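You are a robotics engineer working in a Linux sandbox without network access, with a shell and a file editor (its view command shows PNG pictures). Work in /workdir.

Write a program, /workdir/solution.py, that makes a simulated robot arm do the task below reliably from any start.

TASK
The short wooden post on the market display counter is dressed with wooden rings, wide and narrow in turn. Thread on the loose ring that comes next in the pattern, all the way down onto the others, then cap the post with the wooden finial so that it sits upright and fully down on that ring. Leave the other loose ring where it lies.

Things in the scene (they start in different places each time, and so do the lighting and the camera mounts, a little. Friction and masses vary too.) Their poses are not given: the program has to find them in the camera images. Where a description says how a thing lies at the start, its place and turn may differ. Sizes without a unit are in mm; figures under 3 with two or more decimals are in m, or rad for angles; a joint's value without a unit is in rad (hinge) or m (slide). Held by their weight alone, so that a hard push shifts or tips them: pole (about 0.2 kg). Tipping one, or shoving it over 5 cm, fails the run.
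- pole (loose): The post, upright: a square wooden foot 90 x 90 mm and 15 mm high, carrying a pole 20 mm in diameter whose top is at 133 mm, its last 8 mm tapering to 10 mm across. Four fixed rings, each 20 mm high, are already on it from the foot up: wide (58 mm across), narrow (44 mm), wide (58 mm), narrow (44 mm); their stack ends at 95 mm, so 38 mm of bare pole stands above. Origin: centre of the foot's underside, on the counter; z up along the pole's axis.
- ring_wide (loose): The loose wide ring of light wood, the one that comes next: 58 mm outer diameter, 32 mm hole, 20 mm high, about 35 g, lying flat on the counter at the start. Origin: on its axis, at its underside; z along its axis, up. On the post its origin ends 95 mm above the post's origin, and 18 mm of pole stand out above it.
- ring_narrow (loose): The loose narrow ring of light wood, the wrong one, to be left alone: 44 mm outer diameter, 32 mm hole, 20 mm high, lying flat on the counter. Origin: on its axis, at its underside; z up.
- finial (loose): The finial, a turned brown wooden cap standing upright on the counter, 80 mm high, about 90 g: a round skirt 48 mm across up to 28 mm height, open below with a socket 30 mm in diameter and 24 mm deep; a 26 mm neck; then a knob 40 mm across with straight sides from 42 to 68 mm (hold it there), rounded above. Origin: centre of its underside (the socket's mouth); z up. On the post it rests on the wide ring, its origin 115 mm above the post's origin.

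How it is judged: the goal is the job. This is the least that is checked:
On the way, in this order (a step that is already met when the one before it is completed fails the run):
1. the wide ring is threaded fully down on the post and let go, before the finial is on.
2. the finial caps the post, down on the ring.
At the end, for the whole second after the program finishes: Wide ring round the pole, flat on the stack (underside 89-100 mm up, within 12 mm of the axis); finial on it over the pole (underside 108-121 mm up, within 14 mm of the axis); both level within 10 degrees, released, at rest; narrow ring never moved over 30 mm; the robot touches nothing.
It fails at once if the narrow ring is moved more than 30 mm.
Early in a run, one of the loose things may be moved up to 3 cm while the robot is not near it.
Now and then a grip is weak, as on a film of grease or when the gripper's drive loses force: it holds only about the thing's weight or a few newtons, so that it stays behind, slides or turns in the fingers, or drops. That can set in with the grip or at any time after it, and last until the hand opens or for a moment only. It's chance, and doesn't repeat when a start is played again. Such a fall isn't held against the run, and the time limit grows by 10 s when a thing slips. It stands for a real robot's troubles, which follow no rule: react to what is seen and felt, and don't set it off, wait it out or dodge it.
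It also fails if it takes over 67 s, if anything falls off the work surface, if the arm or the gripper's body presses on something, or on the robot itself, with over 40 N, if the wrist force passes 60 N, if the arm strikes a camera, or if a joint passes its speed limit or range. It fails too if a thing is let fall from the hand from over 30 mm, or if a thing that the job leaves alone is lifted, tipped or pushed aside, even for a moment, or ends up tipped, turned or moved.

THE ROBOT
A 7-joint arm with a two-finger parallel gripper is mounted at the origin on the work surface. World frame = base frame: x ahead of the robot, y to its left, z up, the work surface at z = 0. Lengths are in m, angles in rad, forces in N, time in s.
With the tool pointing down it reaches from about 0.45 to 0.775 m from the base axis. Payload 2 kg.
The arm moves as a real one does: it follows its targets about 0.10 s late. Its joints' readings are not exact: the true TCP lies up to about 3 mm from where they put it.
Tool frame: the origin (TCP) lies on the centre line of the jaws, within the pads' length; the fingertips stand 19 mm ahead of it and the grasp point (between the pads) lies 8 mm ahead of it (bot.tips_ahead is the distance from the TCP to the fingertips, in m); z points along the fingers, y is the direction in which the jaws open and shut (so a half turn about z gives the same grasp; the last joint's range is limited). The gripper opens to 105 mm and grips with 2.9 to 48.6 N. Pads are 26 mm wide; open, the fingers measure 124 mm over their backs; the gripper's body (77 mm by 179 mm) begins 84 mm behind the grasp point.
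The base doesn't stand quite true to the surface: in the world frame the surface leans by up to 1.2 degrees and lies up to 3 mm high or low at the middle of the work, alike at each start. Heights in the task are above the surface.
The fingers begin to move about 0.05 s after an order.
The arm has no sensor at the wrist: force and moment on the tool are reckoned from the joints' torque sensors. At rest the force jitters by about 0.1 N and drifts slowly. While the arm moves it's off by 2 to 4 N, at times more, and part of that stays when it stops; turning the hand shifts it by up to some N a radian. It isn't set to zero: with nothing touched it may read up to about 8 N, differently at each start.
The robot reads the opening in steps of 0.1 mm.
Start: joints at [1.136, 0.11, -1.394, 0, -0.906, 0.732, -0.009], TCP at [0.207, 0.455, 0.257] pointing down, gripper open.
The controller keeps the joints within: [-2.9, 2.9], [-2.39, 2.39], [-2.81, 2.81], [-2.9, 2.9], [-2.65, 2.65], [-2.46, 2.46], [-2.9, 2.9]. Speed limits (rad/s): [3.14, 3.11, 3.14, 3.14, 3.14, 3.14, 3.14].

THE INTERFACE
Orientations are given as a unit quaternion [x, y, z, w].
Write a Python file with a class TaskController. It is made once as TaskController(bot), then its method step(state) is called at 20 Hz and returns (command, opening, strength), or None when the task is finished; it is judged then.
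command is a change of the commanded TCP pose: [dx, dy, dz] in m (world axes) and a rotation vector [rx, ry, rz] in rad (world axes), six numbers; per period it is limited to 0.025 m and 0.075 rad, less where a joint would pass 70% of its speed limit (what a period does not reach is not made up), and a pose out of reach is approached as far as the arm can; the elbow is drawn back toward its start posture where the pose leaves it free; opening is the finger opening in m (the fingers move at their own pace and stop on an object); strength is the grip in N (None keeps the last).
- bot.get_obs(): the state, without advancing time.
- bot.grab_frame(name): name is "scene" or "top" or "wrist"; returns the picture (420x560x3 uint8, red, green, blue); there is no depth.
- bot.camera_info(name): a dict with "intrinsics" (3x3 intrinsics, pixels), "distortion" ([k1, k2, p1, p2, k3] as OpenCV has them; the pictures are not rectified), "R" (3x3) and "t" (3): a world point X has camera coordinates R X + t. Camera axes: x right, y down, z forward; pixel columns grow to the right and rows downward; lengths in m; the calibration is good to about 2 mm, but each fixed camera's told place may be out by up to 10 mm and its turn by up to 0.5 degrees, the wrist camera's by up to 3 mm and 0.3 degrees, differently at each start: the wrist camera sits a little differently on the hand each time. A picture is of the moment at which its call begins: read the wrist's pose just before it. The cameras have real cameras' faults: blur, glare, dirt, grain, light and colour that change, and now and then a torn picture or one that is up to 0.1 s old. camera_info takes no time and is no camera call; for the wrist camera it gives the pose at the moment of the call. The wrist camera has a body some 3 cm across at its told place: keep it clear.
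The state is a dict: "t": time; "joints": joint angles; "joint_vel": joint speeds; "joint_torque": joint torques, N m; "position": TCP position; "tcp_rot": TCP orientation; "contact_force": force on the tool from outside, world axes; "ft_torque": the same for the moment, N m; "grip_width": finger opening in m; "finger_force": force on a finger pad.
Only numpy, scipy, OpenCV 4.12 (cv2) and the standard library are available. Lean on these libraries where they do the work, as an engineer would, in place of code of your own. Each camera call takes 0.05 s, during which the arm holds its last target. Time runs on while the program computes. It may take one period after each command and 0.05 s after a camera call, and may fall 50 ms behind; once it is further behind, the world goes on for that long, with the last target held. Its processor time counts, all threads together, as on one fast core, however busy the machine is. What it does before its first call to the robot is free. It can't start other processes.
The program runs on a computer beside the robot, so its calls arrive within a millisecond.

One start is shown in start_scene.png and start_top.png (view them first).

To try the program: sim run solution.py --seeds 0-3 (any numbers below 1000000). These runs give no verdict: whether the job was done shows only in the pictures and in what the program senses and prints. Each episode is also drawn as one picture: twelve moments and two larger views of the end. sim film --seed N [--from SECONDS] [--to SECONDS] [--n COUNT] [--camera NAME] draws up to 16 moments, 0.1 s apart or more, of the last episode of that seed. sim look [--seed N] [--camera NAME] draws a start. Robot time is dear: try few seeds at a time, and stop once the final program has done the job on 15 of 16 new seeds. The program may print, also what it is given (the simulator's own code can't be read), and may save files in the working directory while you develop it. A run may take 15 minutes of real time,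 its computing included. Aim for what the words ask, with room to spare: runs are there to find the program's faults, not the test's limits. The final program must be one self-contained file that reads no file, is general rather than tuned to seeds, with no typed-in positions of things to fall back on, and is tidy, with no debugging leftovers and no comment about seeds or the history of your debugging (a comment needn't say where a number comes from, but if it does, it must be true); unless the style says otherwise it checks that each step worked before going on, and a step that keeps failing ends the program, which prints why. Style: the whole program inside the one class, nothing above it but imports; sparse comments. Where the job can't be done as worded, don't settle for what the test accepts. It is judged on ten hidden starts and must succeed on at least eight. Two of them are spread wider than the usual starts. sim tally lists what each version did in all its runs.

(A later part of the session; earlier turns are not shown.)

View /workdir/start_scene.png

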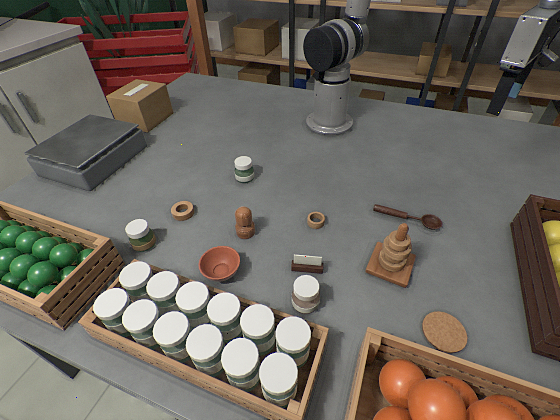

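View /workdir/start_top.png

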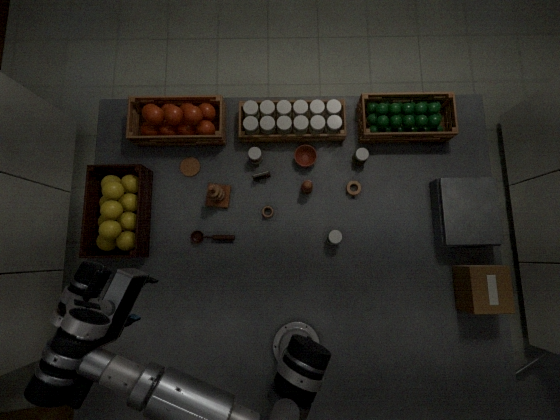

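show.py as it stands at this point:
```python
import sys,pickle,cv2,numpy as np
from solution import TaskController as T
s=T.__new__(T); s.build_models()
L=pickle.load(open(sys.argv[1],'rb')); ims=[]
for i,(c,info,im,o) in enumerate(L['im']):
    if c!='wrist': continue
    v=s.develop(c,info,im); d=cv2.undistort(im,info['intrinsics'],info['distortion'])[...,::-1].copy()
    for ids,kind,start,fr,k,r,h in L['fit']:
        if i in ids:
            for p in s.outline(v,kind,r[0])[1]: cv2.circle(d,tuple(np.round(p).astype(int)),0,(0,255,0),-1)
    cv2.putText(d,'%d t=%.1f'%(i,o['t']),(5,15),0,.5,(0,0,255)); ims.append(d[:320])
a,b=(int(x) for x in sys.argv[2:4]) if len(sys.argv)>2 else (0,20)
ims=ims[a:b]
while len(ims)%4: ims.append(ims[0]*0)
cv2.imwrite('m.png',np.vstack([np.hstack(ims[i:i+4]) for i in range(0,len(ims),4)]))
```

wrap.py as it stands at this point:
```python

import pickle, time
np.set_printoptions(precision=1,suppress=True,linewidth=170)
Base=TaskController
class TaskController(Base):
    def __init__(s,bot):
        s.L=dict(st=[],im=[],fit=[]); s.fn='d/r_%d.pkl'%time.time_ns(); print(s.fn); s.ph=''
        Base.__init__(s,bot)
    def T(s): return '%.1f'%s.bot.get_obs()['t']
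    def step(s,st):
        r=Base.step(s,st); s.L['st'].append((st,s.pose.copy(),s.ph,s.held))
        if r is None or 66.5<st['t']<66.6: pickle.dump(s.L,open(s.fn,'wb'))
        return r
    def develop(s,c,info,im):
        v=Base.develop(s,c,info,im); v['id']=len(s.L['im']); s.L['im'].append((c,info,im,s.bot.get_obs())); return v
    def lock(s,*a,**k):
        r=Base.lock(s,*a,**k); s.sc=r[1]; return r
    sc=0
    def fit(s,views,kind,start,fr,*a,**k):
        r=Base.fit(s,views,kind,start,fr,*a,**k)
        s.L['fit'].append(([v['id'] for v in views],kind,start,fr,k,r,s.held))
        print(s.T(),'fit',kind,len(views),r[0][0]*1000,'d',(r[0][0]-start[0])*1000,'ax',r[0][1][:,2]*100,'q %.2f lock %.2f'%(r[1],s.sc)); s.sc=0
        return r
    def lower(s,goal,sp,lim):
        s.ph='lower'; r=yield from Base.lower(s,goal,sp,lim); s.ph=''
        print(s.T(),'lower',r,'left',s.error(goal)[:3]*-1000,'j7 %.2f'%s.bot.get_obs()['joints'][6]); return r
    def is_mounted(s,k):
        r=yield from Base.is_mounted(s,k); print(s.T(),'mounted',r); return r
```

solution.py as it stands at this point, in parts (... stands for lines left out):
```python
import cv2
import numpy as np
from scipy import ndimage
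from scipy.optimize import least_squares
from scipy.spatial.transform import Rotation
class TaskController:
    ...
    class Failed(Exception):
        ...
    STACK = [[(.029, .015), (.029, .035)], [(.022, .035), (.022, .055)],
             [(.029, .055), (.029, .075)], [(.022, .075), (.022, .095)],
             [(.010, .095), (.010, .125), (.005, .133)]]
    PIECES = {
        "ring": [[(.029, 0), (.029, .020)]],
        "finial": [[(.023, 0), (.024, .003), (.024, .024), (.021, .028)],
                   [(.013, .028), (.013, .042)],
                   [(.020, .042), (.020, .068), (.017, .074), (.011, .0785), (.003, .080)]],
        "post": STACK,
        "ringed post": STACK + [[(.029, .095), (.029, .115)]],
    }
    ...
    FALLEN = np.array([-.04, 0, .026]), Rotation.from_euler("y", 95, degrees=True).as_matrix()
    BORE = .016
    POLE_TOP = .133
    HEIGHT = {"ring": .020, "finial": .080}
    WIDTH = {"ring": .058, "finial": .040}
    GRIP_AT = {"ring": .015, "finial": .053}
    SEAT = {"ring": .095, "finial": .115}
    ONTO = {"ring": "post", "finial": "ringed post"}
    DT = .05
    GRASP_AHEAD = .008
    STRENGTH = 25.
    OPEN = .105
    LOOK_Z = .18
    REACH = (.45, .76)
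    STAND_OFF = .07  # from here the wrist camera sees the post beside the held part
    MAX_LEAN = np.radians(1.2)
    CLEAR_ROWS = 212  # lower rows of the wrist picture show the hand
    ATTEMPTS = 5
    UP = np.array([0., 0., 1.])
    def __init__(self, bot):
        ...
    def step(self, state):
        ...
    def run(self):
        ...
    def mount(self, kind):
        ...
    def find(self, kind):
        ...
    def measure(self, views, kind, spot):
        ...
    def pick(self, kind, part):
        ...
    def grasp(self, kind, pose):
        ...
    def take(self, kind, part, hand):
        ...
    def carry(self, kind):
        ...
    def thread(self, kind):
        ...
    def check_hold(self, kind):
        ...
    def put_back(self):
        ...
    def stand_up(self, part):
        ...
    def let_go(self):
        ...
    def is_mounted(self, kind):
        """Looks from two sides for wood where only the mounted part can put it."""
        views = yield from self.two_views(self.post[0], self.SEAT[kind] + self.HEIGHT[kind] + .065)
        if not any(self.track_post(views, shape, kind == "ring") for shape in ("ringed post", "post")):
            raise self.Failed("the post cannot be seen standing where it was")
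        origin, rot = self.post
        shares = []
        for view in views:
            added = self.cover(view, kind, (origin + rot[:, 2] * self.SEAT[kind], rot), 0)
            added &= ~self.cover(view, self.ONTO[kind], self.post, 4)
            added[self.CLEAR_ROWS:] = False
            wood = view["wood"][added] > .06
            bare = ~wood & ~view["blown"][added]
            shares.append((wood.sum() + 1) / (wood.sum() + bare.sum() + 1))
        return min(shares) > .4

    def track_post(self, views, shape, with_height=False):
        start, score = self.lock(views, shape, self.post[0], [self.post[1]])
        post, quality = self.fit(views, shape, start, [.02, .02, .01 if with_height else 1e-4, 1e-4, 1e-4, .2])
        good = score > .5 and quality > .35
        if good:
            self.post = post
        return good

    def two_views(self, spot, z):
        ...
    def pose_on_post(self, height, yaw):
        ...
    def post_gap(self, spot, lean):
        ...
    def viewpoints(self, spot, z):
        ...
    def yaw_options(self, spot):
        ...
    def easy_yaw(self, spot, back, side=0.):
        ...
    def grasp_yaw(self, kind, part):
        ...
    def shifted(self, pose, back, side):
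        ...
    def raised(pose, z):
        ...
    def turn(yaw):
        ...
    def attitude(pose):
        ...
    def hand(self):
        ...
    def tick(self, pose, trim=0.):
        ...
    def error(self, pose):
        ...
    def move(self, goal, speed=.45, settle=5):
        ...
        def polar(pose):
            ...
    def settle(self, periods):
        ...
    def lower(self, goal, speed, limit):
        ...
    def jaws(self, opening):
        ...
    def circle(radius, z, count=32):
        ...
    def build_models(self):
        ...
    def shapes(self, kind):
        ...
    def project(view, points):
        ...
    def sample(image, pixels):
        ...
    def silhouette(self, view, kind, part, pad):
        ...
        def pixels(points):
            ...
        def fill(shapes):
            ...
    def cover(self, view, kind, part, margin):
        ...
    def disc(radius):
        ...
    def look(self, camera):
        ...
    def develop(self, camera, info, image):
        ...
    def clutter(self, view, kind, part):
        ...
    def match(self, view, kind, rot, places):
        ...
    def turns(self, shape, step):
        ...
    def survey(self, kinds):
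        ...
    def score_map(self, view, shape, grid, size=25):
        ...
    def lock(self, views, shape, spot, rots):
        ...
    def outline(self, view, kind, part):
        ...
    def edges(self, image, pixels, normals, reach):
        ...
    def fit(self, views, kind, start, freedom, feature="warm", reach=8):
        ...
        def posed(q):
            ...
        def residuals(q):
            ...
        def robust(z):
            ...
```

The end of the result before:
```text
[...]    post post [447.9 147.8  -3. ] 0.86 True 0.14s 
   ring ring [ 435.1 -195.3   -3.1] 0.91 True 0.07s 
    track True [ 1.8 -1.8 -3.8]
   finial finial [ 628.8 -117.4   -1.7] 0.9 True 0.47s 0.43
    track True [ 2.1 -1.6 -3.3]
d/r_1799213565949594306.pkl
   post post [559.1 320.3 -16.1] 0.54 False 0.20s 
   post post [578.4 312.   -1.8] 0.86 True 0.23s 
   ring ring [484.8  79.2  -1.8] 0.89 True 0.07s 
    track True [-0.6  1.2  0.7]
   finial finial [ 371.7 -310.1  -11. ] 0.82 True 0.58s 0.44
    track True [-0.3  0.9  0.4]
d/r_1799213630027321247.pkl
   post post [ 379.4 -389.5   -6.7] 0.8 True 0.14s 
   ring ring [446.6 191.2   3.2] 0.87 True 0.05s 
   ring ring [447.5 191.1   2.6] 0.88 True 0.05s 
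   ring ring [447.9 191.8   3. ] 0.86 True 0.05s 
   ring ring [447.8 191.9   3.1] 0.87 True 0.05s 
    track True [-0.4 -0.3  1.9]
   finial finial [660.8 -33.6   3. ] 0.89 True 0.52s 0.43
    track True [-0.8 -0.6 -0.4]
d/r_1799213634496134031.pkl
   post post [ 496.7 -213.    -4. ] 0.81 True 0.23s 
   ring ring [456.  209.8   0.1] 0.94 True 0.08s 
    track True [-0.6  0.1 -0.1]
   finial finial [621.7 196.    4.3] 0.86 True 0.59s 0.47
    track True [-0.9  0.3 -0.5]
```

```bash
cd /workdir; python3 - <<'E'
s=open('solution.py').read()
def rep(a,b):
    global s
    assert s.count(a)==1,a
    s=s.replace(a,b)
rep('''        post, quality = self.fit(views, shape, start, [.02, .02, .01 if with_height else 1e-4, 1e-4, 1e-4, .2])
        good =''','''        post, quality = self.fit(views, shape, start, [.02, .02, 1e-4, 1e-4, 1e-4, .2])
        if with_height:
            # A post that moved between its first two views was given a wrong height.
            other, agreement = self.fit(views, shape, post, [.02, .02, .02, 1e-4, 1e-4, .2])
            if abs(other[0][2] - post[0][2]) > .005 and agreement > quality:
                post, quality = other, agreement
        good =''')
open('solution.py','w').write(s)
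s=open('wrap.py').read()
rep('''        if r is None or 66.5<st['t']<66.6:''','''        if s.ph=='carry' and s.held in DROP and r is not None:
            s.n+=1
            if s.n>DROP[s.held]: r=(r[0],s.WIDTH[s.held]+.008,r[2])
            if s.n>DROP[s.held]+3: print(s.T(),'INJECTED DROP',st['position']*1e3); DROP.pop(s.held)
        if r is None or 66.5<st['t']<66.6:''')
s+='''    def carry(s,k):
        s.ph='carry'; s.n=0
        try: yield from Base.carry(s,k)
        finally: s.ph=''
    def survey(s,k):
        Base.survey(s,k); print(s.T(),'survey',{a:np.array(s.spots[a])[:,:2].ravel()*1e3 for a in k})
    def settle(s,n):
        t=s.bot.get_obs()['t']; yield from Base.settle(s,n)
        if s.bot.get_obs()['t']-t>n*.05+.3: print(s.T(),'slow settle',s.pose*100,s.error(s.pose)*1e3,s.bot.get_obs()['joints'])
'''
open('wrap.py','w').write(s)
E
cat > go.sh <<'E'
(sed 's/^        return min(shares)/        print("shares",np.array(shares)*100); return min(shares)/' solution.py; echo "DROP=dict($2)"; cat wrap.py) > dev.py
sim run dev.py --seeds $1 | tee -a runs.log
E
bash go.sh 8-10 finial=26
```

```text
seed 8: ran (45.57 s, 2.12 s of it while the program computed)
  peaks (forces smoothed over 0.04 s; joint_speed as a share of its limit): {'wrist_N': 11.8, 'joint_speed': 0.25}
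  printed:
    d/r_1799213976154959254.pkl
    1.0 survey {'post': array([ 558., -398.,  702.,  -42.,  802., -314.]), 'ring': array([ 398.,  198.,  698.,  374.,  702., -242.]), 'finial': array([562., -10., 530., 262., 406., 198.])}
    6.5 fit post 2 [ 556.  -392.1   -3.8] d [ 0.   1.9 -3.8] ax [ -1.7  -1.6 100. ] q 0.63 lock 0.79
    10.5 fit ring 2 [408.4 206.1  -0.1] d [ 0.4  0.1 -0.1] ax [ -0.   0. 100.] q 0.74 lock 0.90
    12.8 lower False left [-1.2  0.2 -0.9] j7 -0.18
    13.4 fit ring 1 [406.9 207.7  -0.1] d [-1.1  1.  -0. ] ax [ -0.   0. 100.] q 0.93 lock 0.00
    14.1 fit ring 1 [409.4 208.1  30.3] d [-0.3  0.1 -1.9] ax [ -0.7  -0.3 100. ] q 0.96 lock 0.00
    18.2 fit ring 1 [ 490.3 -364.8  156.3] d [0.  0.3 0.1] ax [ -0.1   0.2 100. ] q 1.00 lock 0.00
    18.2 fit post 1 [ 555.6 -393.5   -3.8] d [-0.5 -1.4 -0. ] ax [ -1.5  -1.4 100. ] q 0.97 lock 0.86
    21.4 lower True left [ 0.5  0.7 12.7] j7 -0.19
    24.3 fit ringed post 2 [ 556.  -392.    -3.8] d [ 0.4  1.5 -0. ] ax [ -1.5  -1.4 100. ] q 0.65 lock 0.88
    24.4 fit ringed post 2 [ 556.  -392.    -4.2] d [ 0.   0.  -0.4] ax [ -1.5  -1.4 100. ] q 0.63 lock 0.00
    shares [100.   93.4]
    24.4 mounted True
    27.2 fit finial 2 [555.2  -6.7  -2.4] d [-0.8 -0.7 -2.4] ax [ -0.  -0. 100.] q 0.64 lock 0.85
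    29.4 lower False left [-0.8 -0.7 -1.1] j7 -0.18
    30.0 fit finial 1 [555.1  -4.9  -2.4] d [-0.1  2.4 -0. ] ax [ -0.  -0. 100.] q 0.87 lock 0.00
    30.6 fit finial 1 [557.9  -3.7  29.7] d [-0.1  0.1 -0.2] ax [ -0.7   0.  100. ] q 0.81 lock 0.00
    32.0 INJECTED DROP [ 557.2 -132.4  214.9]
    finial: it slipped out of the fingers
    35.6 fit fallen 2 [ 559.9 -245.4   -2.1] d [-0.7  0.3 -2.1] ax [  0.  -0. 100.] q 0.75 lock 0.88
    finial: it has fallen too close to the post to be stood up
    38.3 fit fallen 2 [ 560.8 -245.9   -0.2] d [ 0.9 -0.5  2. ] ax [  0.   0. 100.] q 0.74 lock 0.89
    finial: it has fallen too close to the post to be stood up
    41.0 fit fallen 2 [ 560.1 -244.9   -2.6] d [-0.7  1.1 -2.4] ax [  0.  -0. 100.] q 0.75 lock 0.87
    finial: it has fallen too close to the post to be stood up
    43.8 fit fallen 2 [ 560.7 -245.7   -0.6] d [ 0.6 -0.8  2. ] ax [ -0.   0. 100.] q 0.77 lock 0.89
    finial: it has fallen too close to the post to be stood up
    stopped: the finial is not on the post after 5 attempts
seed 9: ran (63.37 s, 4.17 s of it while the program computed)
  peaks (forces smoothed over 0.04 s; joint_speed as a share of its limit): {'wrist_N': 30.46, 'joint_speed': 0.68}
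  printed:
    d/r_1799213976155005692.pkl
    1.1 survey {'post': array([ 666., -150.,  702.,    6.,  658.,  370.]), 'ring': array([ 558.,   30.,  666.,  374.,  458., -278.]), 'finial': array([ 458., -274.,  562.,   34.,  670.,  362.])}
    5.7 fit post 2 [ 664.2 -158.8    0.1] d [ 0.2 -0.8  0.1] ax [-3.9 -1.3 99.9] q 0.72 lock 0.74
    8.0 fit ring 2 [543.4  46.7   3.1] d [-0.6  0.7  3.1] ax [  0.  -0. 100.] q 0.83 lock 0.89
    10.2 lower False left [-1.   0.8 -1.1] j7 -0.01
    10.8 fit ring 1 [542.8  47.    3.1] d [-0.5 -0.5 -0. ] ax [  0.  -0. 100.] q 0.93 lock 0.00
    11.4 fit ring 1 [545.3  46.5  34.5] d [-0.1  0.1 -1. ] ax [ -0.7  -0.1 100. ] q 1.00 lock 0.00
    13.4 fit ring 1 [ 592.4 -144.7  160.1] d [-0.1  0.2  0.7] ax [ -0.2   0.  100. ] q 1.00 lock 0.00
    13.4 fit post 1 [ 663.8 -160.3    0.1] d [-0.4  0.5 -0. ] ax [ -2.   -0.6 100. ] q 0.97 lock 0.83
    16.6 lower True left [-0.3 -0.6 12.8] j7 -0.01
    19.4 fit ringed post 2 [ 664.2 -158.9    0.1] d [0.5 1.4 0. ] ax [ -2.   -0.6 100. ] q 0.59 lock 0.85
    19.5 fit ringed post 2 [ 664.2 -158.9    1.1] d [-0.  0.  1.] ax [ -2.   -0.6 100. ] q 0.58 lock 0.00
    shares [99.4 91. ]
    19.5 mounted True
    21.7 fit finial 2 [ 454.8 -283.1   -6.6] d [-1.2 -1.1 -6.6] ax [ -0.  -0. 100.] q 0.69 lock 0.82
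    23.9 lower False left [-1.2 -0.4 -1.1] j7 -0.36
    24.6 fit finial 1 [ 454.6 -282.3   -6.6] d [-0.4  0.   0. ] ax [ -0.  -0. 100.] q 1.00 lock 0.00
    25.2 fit finial 1 [ 457.1 -283.6   25.1] d [ 0.   0.  -0.6] ax [ -0.6   0.4 100. ] q 1.00 lock 0.00
    26.6 INJECTED DROP [ 577.7 -180.3  218.9]
    finial: it slipped out of the fingers
    30.3 fit fallen 2 [ 648.7 -130.9   -8.6] d [ 2.8  0.9 -8.6] ax [  0.   0. 100.] q 0.15 lock 0.46
    32.6 fit fallen 2 [ 662.5 -129.8   12.5] d [-0.2  1.1 12.5] ax [  0.   0. 100.] q 0.17 lock 0.52
    37.2 survey {'finial': array([ 498., -122.,  670.,  362.,  666., -134.])}
    41.2 fit fallen 2 [ 492.1 -134.6   -5. ] d [ 0.1 -0.6 -5. ] ax [  0.   0. 100.] q 0.74 lock 0.86
    44.1 lower True left [ 0.7  0.5 24.7] j7 -2.22
    finial: the fingers met something on the way down
    47.6 fit fallen 2 [ 493.2 -134.1   -3.7] d [1.1 0.5 1.3] ax [ -0.  -0. 100.] q 0.87 lock 0.88
    49.8 lower True left [ 0.5  0.3 20.6] j7 -2.22
    finial: the fingers met something on the way down
    53.1 fit fallen 2 [ 493.1 -134.2   -3.8] d [-0.1 -0.1 -0.1] ax [ -0.  -0. 100.] q 0.84 lock 0.88
    55.5 lower True left [ 1.8  2.2 15.7] j7 -2.23
    finial: the fingers met something on the way down
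    59.0 fit fallen 2 [ 493.2 -133.9   -2.9] d [0.1 0.3 0.8] ax [ -0.  -0. 100.] q 0.84 lock 0.89
    61.3 lower True left [ 1.5  1.9 15. ] j7 -2.23
    finial: the fingers met something on the way down
    stopped: the finial is not on the post after 5 attempts
seed 10: ran (65.15 s, 2.25 s of it while the program computed)
  peaks (forces smoothed over 0.04 s; joint_speed as a share of its limit): {'wrist_N': 23.18, 'joint_speed': 0.43}
  printed:
    d/r_1799213976327059667.pkl
    1.0 survey {'post': array([ 438.,  110.,  710.,  -34.,  794., -306.]), 'ring': array([ 530., -298.,  582.,  -94.,  694.,  406.]), 'finial': array([ 554.,  298.,  530., -294.,  582.,  -94.])}
    4.0 fit post 2 [439.  109.7  -6.8] d [ 1.  -0.3 -6.8] ax [-3.4 -2.  99.9] q 0.70 lock 0.84
    6.5 fit ring 2 [ 529.8 -304.2   -2.8] d [-0.2 -0.2 -2.8] ax [  0.  -0. 100.] q 0.93 lock 0.89
    8.9 lower False left [-1.1 -0.1 -1.2] j7 -0.36
    9.6 fit ring 1 [ 530.1 -300.4   -2.8] d [0.2 3.3 0. ] ax [  0.  -0. 100.] q 1.00 lock 0.00
    10.2 fit ring 1 [ 532.7 -301.4   29.8] d [-0.  -0.3  0. ] ax [ -0.6   0.4 100. ] q 1.00 lock 0.00
    13.2 fit ring 1 [441.2  38.6 151.7] d [-0.1 -0.   0.6] ax [ -0.  -0. 100.] q 1.00 lock 0.00
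    13.2 fit post 1 [439.3 104.3  -6.9] d [ 0.2 -1.4 -0. ] ax [ -1.8  -1.1 100. ] q 0.98 lock 0.91
    16.4 lower True left [-0.2  0.3 11.9] j7 -1.42
    19.2 fit ringed post 2 [438.5 104.   -6.8] d [-0.8 -0.4  0. ] ax [ -1.8  -1.1 100. ] q 0.94 lock 0.90
    19.2 fit ringed post 2 [438.6 104.   -5.6] d [0.1 0.  1.3] ax [ -1.8  -1.1 100. ] q 0.92 lock 0.00
    shares [100.   99.1]
    19.3 mounted True
    21.5 fit finial 2 [539.1 299.9  -2.7] d [-0.9 -0.1 -2.7] ax [ -0.   0. 100.] q 0.66 lock 0.87
    23.8 lower False left [-0.7 -0.3  0.3] j7 -1.40
    24.4 fit finial 1 [536.9 297.8  -2.7] d [-1.8 -2.  -0. ] ax [ -0.   0. 100.] q 1.00 lock 0.00
    25.0 fit finial 1 [539.3 299.   28.4] d [ 0.1 -0.  -1. ] ax [ -0.6  -0.2 100. ] q 1.00 lock 0.00
    26.5 INJECTED DROP [509.1 157.  216.2]
    finial: it slipped out of the fingers
    30.0 fit finial 2 [545.1 140.3  17.8] d [ 4.1  2.5 17.8] ax [  0.  -0. 100.] q 0.51 lock 0.51
    32.2 fit fallen 2 [554.3 164.5  -2.1] d [-0.7  0.2 -2.1] ax [  0.   0. 100.] q 0.77 lock 0.85
    35.1 lower False left [-0.5 -0.3  0.9] j7 -0.65
    40.3 lower True left [-1.   2.1 12.6] j7 -2.16
    44.2 fit finial 2 [537.1 297.   -2.4] d [-0.1  1.1  0.4] ax [ -0.   0. 100.] q 0.86 lock 0.44
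    46.4 lower False left [-0.6 -0.5 -0.3] j7 -1.40
    47.0 fit finial 1 [534.6 295.6  -2.4] d [-2.2 -1.3 -0. ] ax [ -0.   0. 100.] q 1.00 lock 0.00
    47.6 fit finial 1 [536.7 297.4   1.3] d [ -0.   -0.  -29.1] ax [ -0.6  -0.3 100. ] q 1.00 lock 0.00
    49.0 lower False left [ 0.8 -0.6 -0.9] j7 -1.40
    finial: it shifted in the fingers
    52.4 fit finial 2 [534.2 296.6  -2. ] d [-0.8 -0.5  0.3] ax [ -0.   0. 100.] q 0.82 lock 0.45
    54.6 lower False left [-1.   0.2  1.7] j7 -1.40
    55.3 fit finial 1 [531.8 295.   -2. ] d [-2.1 -1.4 -0. ] ax [ -0.   0. 100.] q 1.00 lock 0.00
    55.9 fit finial 1 [533.9 296.2  28.9] d [ 0.1 -0.  -0.7] ax [ -0.5  -0.3 100. ] q 1.00 lock 0.00
    58.3 fit finial 1 [439.8  32.4 153.5] d [-0.  -0.1 -0.7] ax [ -0.1  -0.  100. ] q 1.00 lock 0.00
    58.3 fit ringed post 1 [439.1 104.1  -6.8] d [ 0.6  0.2 -0. ] ax [ -1.8  -1.1 100. ] q 0.93 lock 0.91
    60.9 lower True left [ 0.1 -0.7  8.8] j7 -1.40
    63.8 fit ringed post 2 [438.2 103.8  -6.8] d [-0.8 -0.3  0. ] ax [ -1.8  -1.1 100. ] q 0.93 lock 0.80
    shares [99.9 97.9]
    63.8 mounted True
    done: ring and finial are on the post
seed 8 drawn, picture: /workdir/pics/film_32_8.png
seed 9 drawn, picture: /workdir/pics/film_32_9.png
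seed 10 drawn, picture: /workdir/pics/film_32_10.png
3 run
```

```bash
cd /workdir; python3 show.py d/r_1799213976155005692.pkl 12 24; cp m.png m0.png; python3 show.py d/r_1799213976327059667.pkl 12 24; sim film --seed 9 --from 41 --to 45 --n 8;  sim film --seed 10 --from 34 --to 42 --n 12; python3 -c "
import pickle,numpy as np
np.set_printoptions(precision=1,suppress=True,linewidth=150)
for st,p,ph,h in pickle.load(open('d/r_1799213976327059667.pkl','rb'))['st']:
  if 46.3<st['t']<49.4: print('%.2f'%st['t'],ph,'z %.1f'%(st['position'][2]*1e3),st['contact_force'],'%.1f %.1f'%(st['grip_width']*1e3,st['finger_force']))
for st,p,ph,h in pickle.load(open('d/r_1799213976155005692.pkl','rb'))['st']:
  if 43.2<st['t']<44.4: print('%.2f'%st['t'],ph,'z %.1f'%(st['position'][2]*1e3),p,st['contact_force'],st['joints'])"
```

View /workdir/m0.png

View /workdir/m.png

```text
picture: /workdir/pics/part_0_9.png
picture: /workdir/pics/part_1_10.png
46.31 lower z 59.2 [0.8 1.3 3. ] 62.0 0.0
46.36  z 58.4 [0.7 1.1 3. ] 62.0 0.0
46.41  z 58.4 [1.2 1.2 3.5] 62.0 0.0
46.46  z 58.4 [1.  1.2 3.3] 62.0 0.0
46.51  z 58.4 [1.  1.1 3.2] 62.0 0.0
46.56  z 58.4 [0.9 1.3 3.1] 62.0 0.0
46.61  z 58.4 [1.1 1.3 3.2] 58.2 0.0
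46.66  z 58.4 [1.  1.2 3.2] 51.2 0.0
46.71  z 58.4 [1.2 1.1 3. ] 43.2 0.1
46.76  z 58.4 [1.  1.3 4.3] 39.4 24.9
46.81  z 58.4 [1.  1.3 3.6] 39.4 24.9
46.86  z 58.4 [1.  1.4 3.7] 39.4 24.9
47.06  z 58.4 [1.2 1.3 3.1] 39.5 2.7
47.11  z 58.4 [1.3 1.2 2.9] 39.5 2.7
47.16  z 58.6 [0.9 1.2 1.1] 39.5 2.7
47.21  z 61.3 [1.5 1.7 0.6] 39.5 2.7
47.26  z 67.2 [0.3 3.  1.1] 39.5 2.7
47.31  z 74.9 [-0.   2.2  1. ] 39.5 2.7
47.36  z 82.4 [0.5 2.3 2.1] 39.5 2.7
47.41  z 88.0 [0.3 2.3 5.5] 37.0 2.9
47.46  z 90.8 [-1.4  1.8  5.5] 32.6 2.8
47.66  z 91.2 [-0.   2.2  4.9] 32.0 2.7
47.71  z 91.2 [0.7 2.4 4.8] 32.0 2.7
47.76  z 91.2 [0.9 2.5 5. ] 32.0 2.7
47.81  z 91.2 [1.  2.  5.1] 32.0 2.7
47.86  z 91.2 [0.7 2.  5.3] 32.1 2.7
47.91  z 91.2 [0.7 2.2 5.4] 32.1 2.7
47.96 lower z 91.2 [0.7 2.5 5.4] 32.1 2.7
48.01 lower z 91.1 [0.6 2.5 5.4] 32.1 2.7
48.06 lower z 91.1 [0.8 2.5 5.7] 32.1 2.7
48.11 lower z 90.4 [1.4 2.6 5.8] 33.2 2.7
48.16 lower z 88.6 [1.3 1.9 5.2] 36.0 2.7
48.21 lower z 85.9 [0.3 2.5 4.3] 39.1 2.7
48.26 lower z 82.8 [0.5 3.2 4.1] 39.4 2.6
48.31 lower z 79.9 [-0.2  2.9  4.3] 39.5 2.7
48.36 lower z 77.6 [-0.3  3.2  4.3] 39.7 2.7
48.41 lower z 75.7 [-0.8  2.9  4.2] 39.5 2.7
48.46 lower z 74.1 [-1.1  2.6  3.9] 39.5 2.7
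48.51 lower z 72.5 [-0.8  3.   3.3] 39.5 2.7
48.56 lower z 70.9 [-0.8  2.5  3.2] 39.5 2.7
48.61 lower z 69.2 [-0.9  1.9  2.9] 39.5 2.7
48.66 lower z 67.6 [-0.3  1.6  2.7] 39.5 2.7
48.71 lower z 65.9 [-0.3  1.2  2.9] 39.5 2.7
48.76 lower z 64.3 [-0.1  1.3  2.7] 39.5 2.7
48.81 lower z 62.6 [0.5 1.2 2.2] 39.5 2.7
48.86 lower z 61.0 [-0.   1.6  2.1] 39.5 2.7
48.91 lower z 59.4 [0.3 1.8 1.9] 39.5 2.7
48.96 lower z 58.1 [0.8 1.8 2. ] 39.5 2.7
49.01  z 57.7 [0.8 2.  2.2] 39.5 2.7
49.06  z 57.7 [0.7 2.  2.3] 39.5 2.7
49.11  z 57.7 [0.4 1.8 2.2] 43.4 0.0
49.16  z 57.7 [0.5 1.8 2. ] 50.3 0.0
49.21  z 57.7 [0.4 1.7 2.2] 57.4 0.0
49.26  z 57.7 [0.4 1.8 2.2] 60.4 0.0
49.31  z 57.7 [0.4 1.8 2.2] 61.4 0.0
49.36  z 57.7 [0.5 1.8 2.2] 61.9 0.0
43.25  z 124.0 [ 0.5 -0.2  0.1  1.  -0.8] [-0.9 -1.3 -2.4] [-0.9  0.3 -1.7  0.7 -0.8  0.6 -2.1]
43.30  z 110.7 [ 0.5 -0.2  0.1  1.  -0.8] [-1.5 -0.5 -1.6] [-0.9  0.3 -1.7  0.7 -0.8  0.6 -2.1]
43.35  z 98.9 [ 0.5 -0.2  0.1  1.  -0.8] [-1.3 -0.7 -1.8] [-0.9  0.4 -1.7  0.7 -0.8  0.6 -2.2]
43.40  z 89.8 [ 0.5 -0.2  0.1  1.  -0.8] [-1.5 -1.7 -1.5] [-0.9  0.4 -1.7  0.8 -0.8  0.6 -2.2]
43.45  z 84.0 [ 0.5 -0.2  0.1  1.  -0.8] [-1.9 -2.  -2.2] [-0.9  0.4 -1.7  0.8 -0.8  0.6 -2.2]
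43.50 lower z 81.7 [ 0.5 -0.2  0.1  1.  -0.8] [-1.8 -1.6 -2.1] [-0.9  0.4 -1.7  0.8 -0.8  0.6 -2.2]
43.55 lower z 81.6 [ 0.5 -0.2  0.1  1.  -0.8] [-1.7 -1.9 -1.4] [-0.9  0.4 -1.7  0.8 -0.8  0.6 -2.2]
43.60 lower z 81.2 [ 0.5 -0.2  0.1  1.  -0.8] [-1.7 -1.9 -1.2] [-0.9  0.4 -1.7  0.8 -0.8  0.6 -2.2]
43.65 lower z 79.7 [ 0.5 -0.2  0.1  1.  -0.8] [-1.1 -1.7 -1.1] [-0.9  0.4 -1.7  0.8 -0.8  0.6 -2.2]
43.70 lower z 76.9 [ 0.5 -0.2  0.1  1.  -0.8] [-0.6 -1.7 -1.4] [-0.9  0.4 -1.7  0.8 -0.8  0.6 -2.2]
43.75 lower z 73.6 [ 0.5 -0.2  0.1  1.  -0.8] [-0.9 -1.9 -1.1] [-0.9  0.4 -1.7  0.8 -0.8  0.6 -2.2]
43.80 lower z 70.1 [ 0.5 -0.2  0.1  1.  -0.8] [-1.7 -2.2 -1. ] [-0.9  0.4 -1.7  0.8 -0.8  0.6 -2.2]
43.85 lower z 66.8 [ 0.5 -0.2  0.1  1.  -0.8] [-2.1 -1.6 -1.5] [-0.9  0.4 -1.7  0.8 -0.8  0.6 -2.2]
43.90 lower z 63.6 [ 0.5 -0.2  0.1  1.  -0.8] [-1.8 -1.4 -1.3] [-0.9  0.4 -1.7  0.8 -0.8  0.6 -2.2]
43.95 lower z 60.5 [ 0.5 -0.2  0.1  1.  -0.8] [-1.4 -1.2 -1.7] [-0.9  0.4 -1.7  0.8 -0.8  0.6 -2.2]
44.00 lower z 57.6 [ 0.5 -0.2  0.   1.  -0.8] [-0.7 -2.6  0.1] [-0.9  0.4 -1.7  0.8 -0.8  0.5 -2.2]
44.05 lower z 55.3 [ 0.5 -0.2  0.   1.  -0.8] [ 0.4 -2.3  3. ] [-0.9  0.4 -1.7  0.8 -0.8  0.5 -2.2]
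44.10 lower z 53.2 [ 0.5 -0.2  0.1  1.  -0.8] [ 0.5 -1.3  5.5] [-0.9  0.4 -1.7  0.8 -0.8  0.5 -2.2]
44.15  z 50.6 [ 0.5 -0.2  0.1  1.  -0.8] [-0.3 -1.7 -1.2] [-0.9  0.4 -1.7  0.8 -0.8  0.5 -2.2]
44.20  z 49.7 [ 0.5 -0.2  0.1  1.  -0.8] [-0.5 -1.1 -1.2] [-0.9  0.4 -1.7  0.8 -0.8  0.5 -2.2]
44.25  z 50.6 [ 0.5 -0.2  0.1  1.  -0.8] [-0.8 -1.2 -3.3] [-0.9  0.4 -1.7  0.8 -0.8  0.5 -2.2]
44.30  z 53.0 [ 0.5 -0.2  0.1  1.  -0.8] [-0.9 -1.7 -4.3] [-0.9  0.4 -1.7  0.8 -0.8  0.5 -2.2]
44.35  z 57.9 [ 0.5 -0.2  0.1  1.  -0.8] [-0.3 -2.1 -4.7] [-0.9  0.4 -1.7  0.8 -0.8  0.5 -2.2]
```

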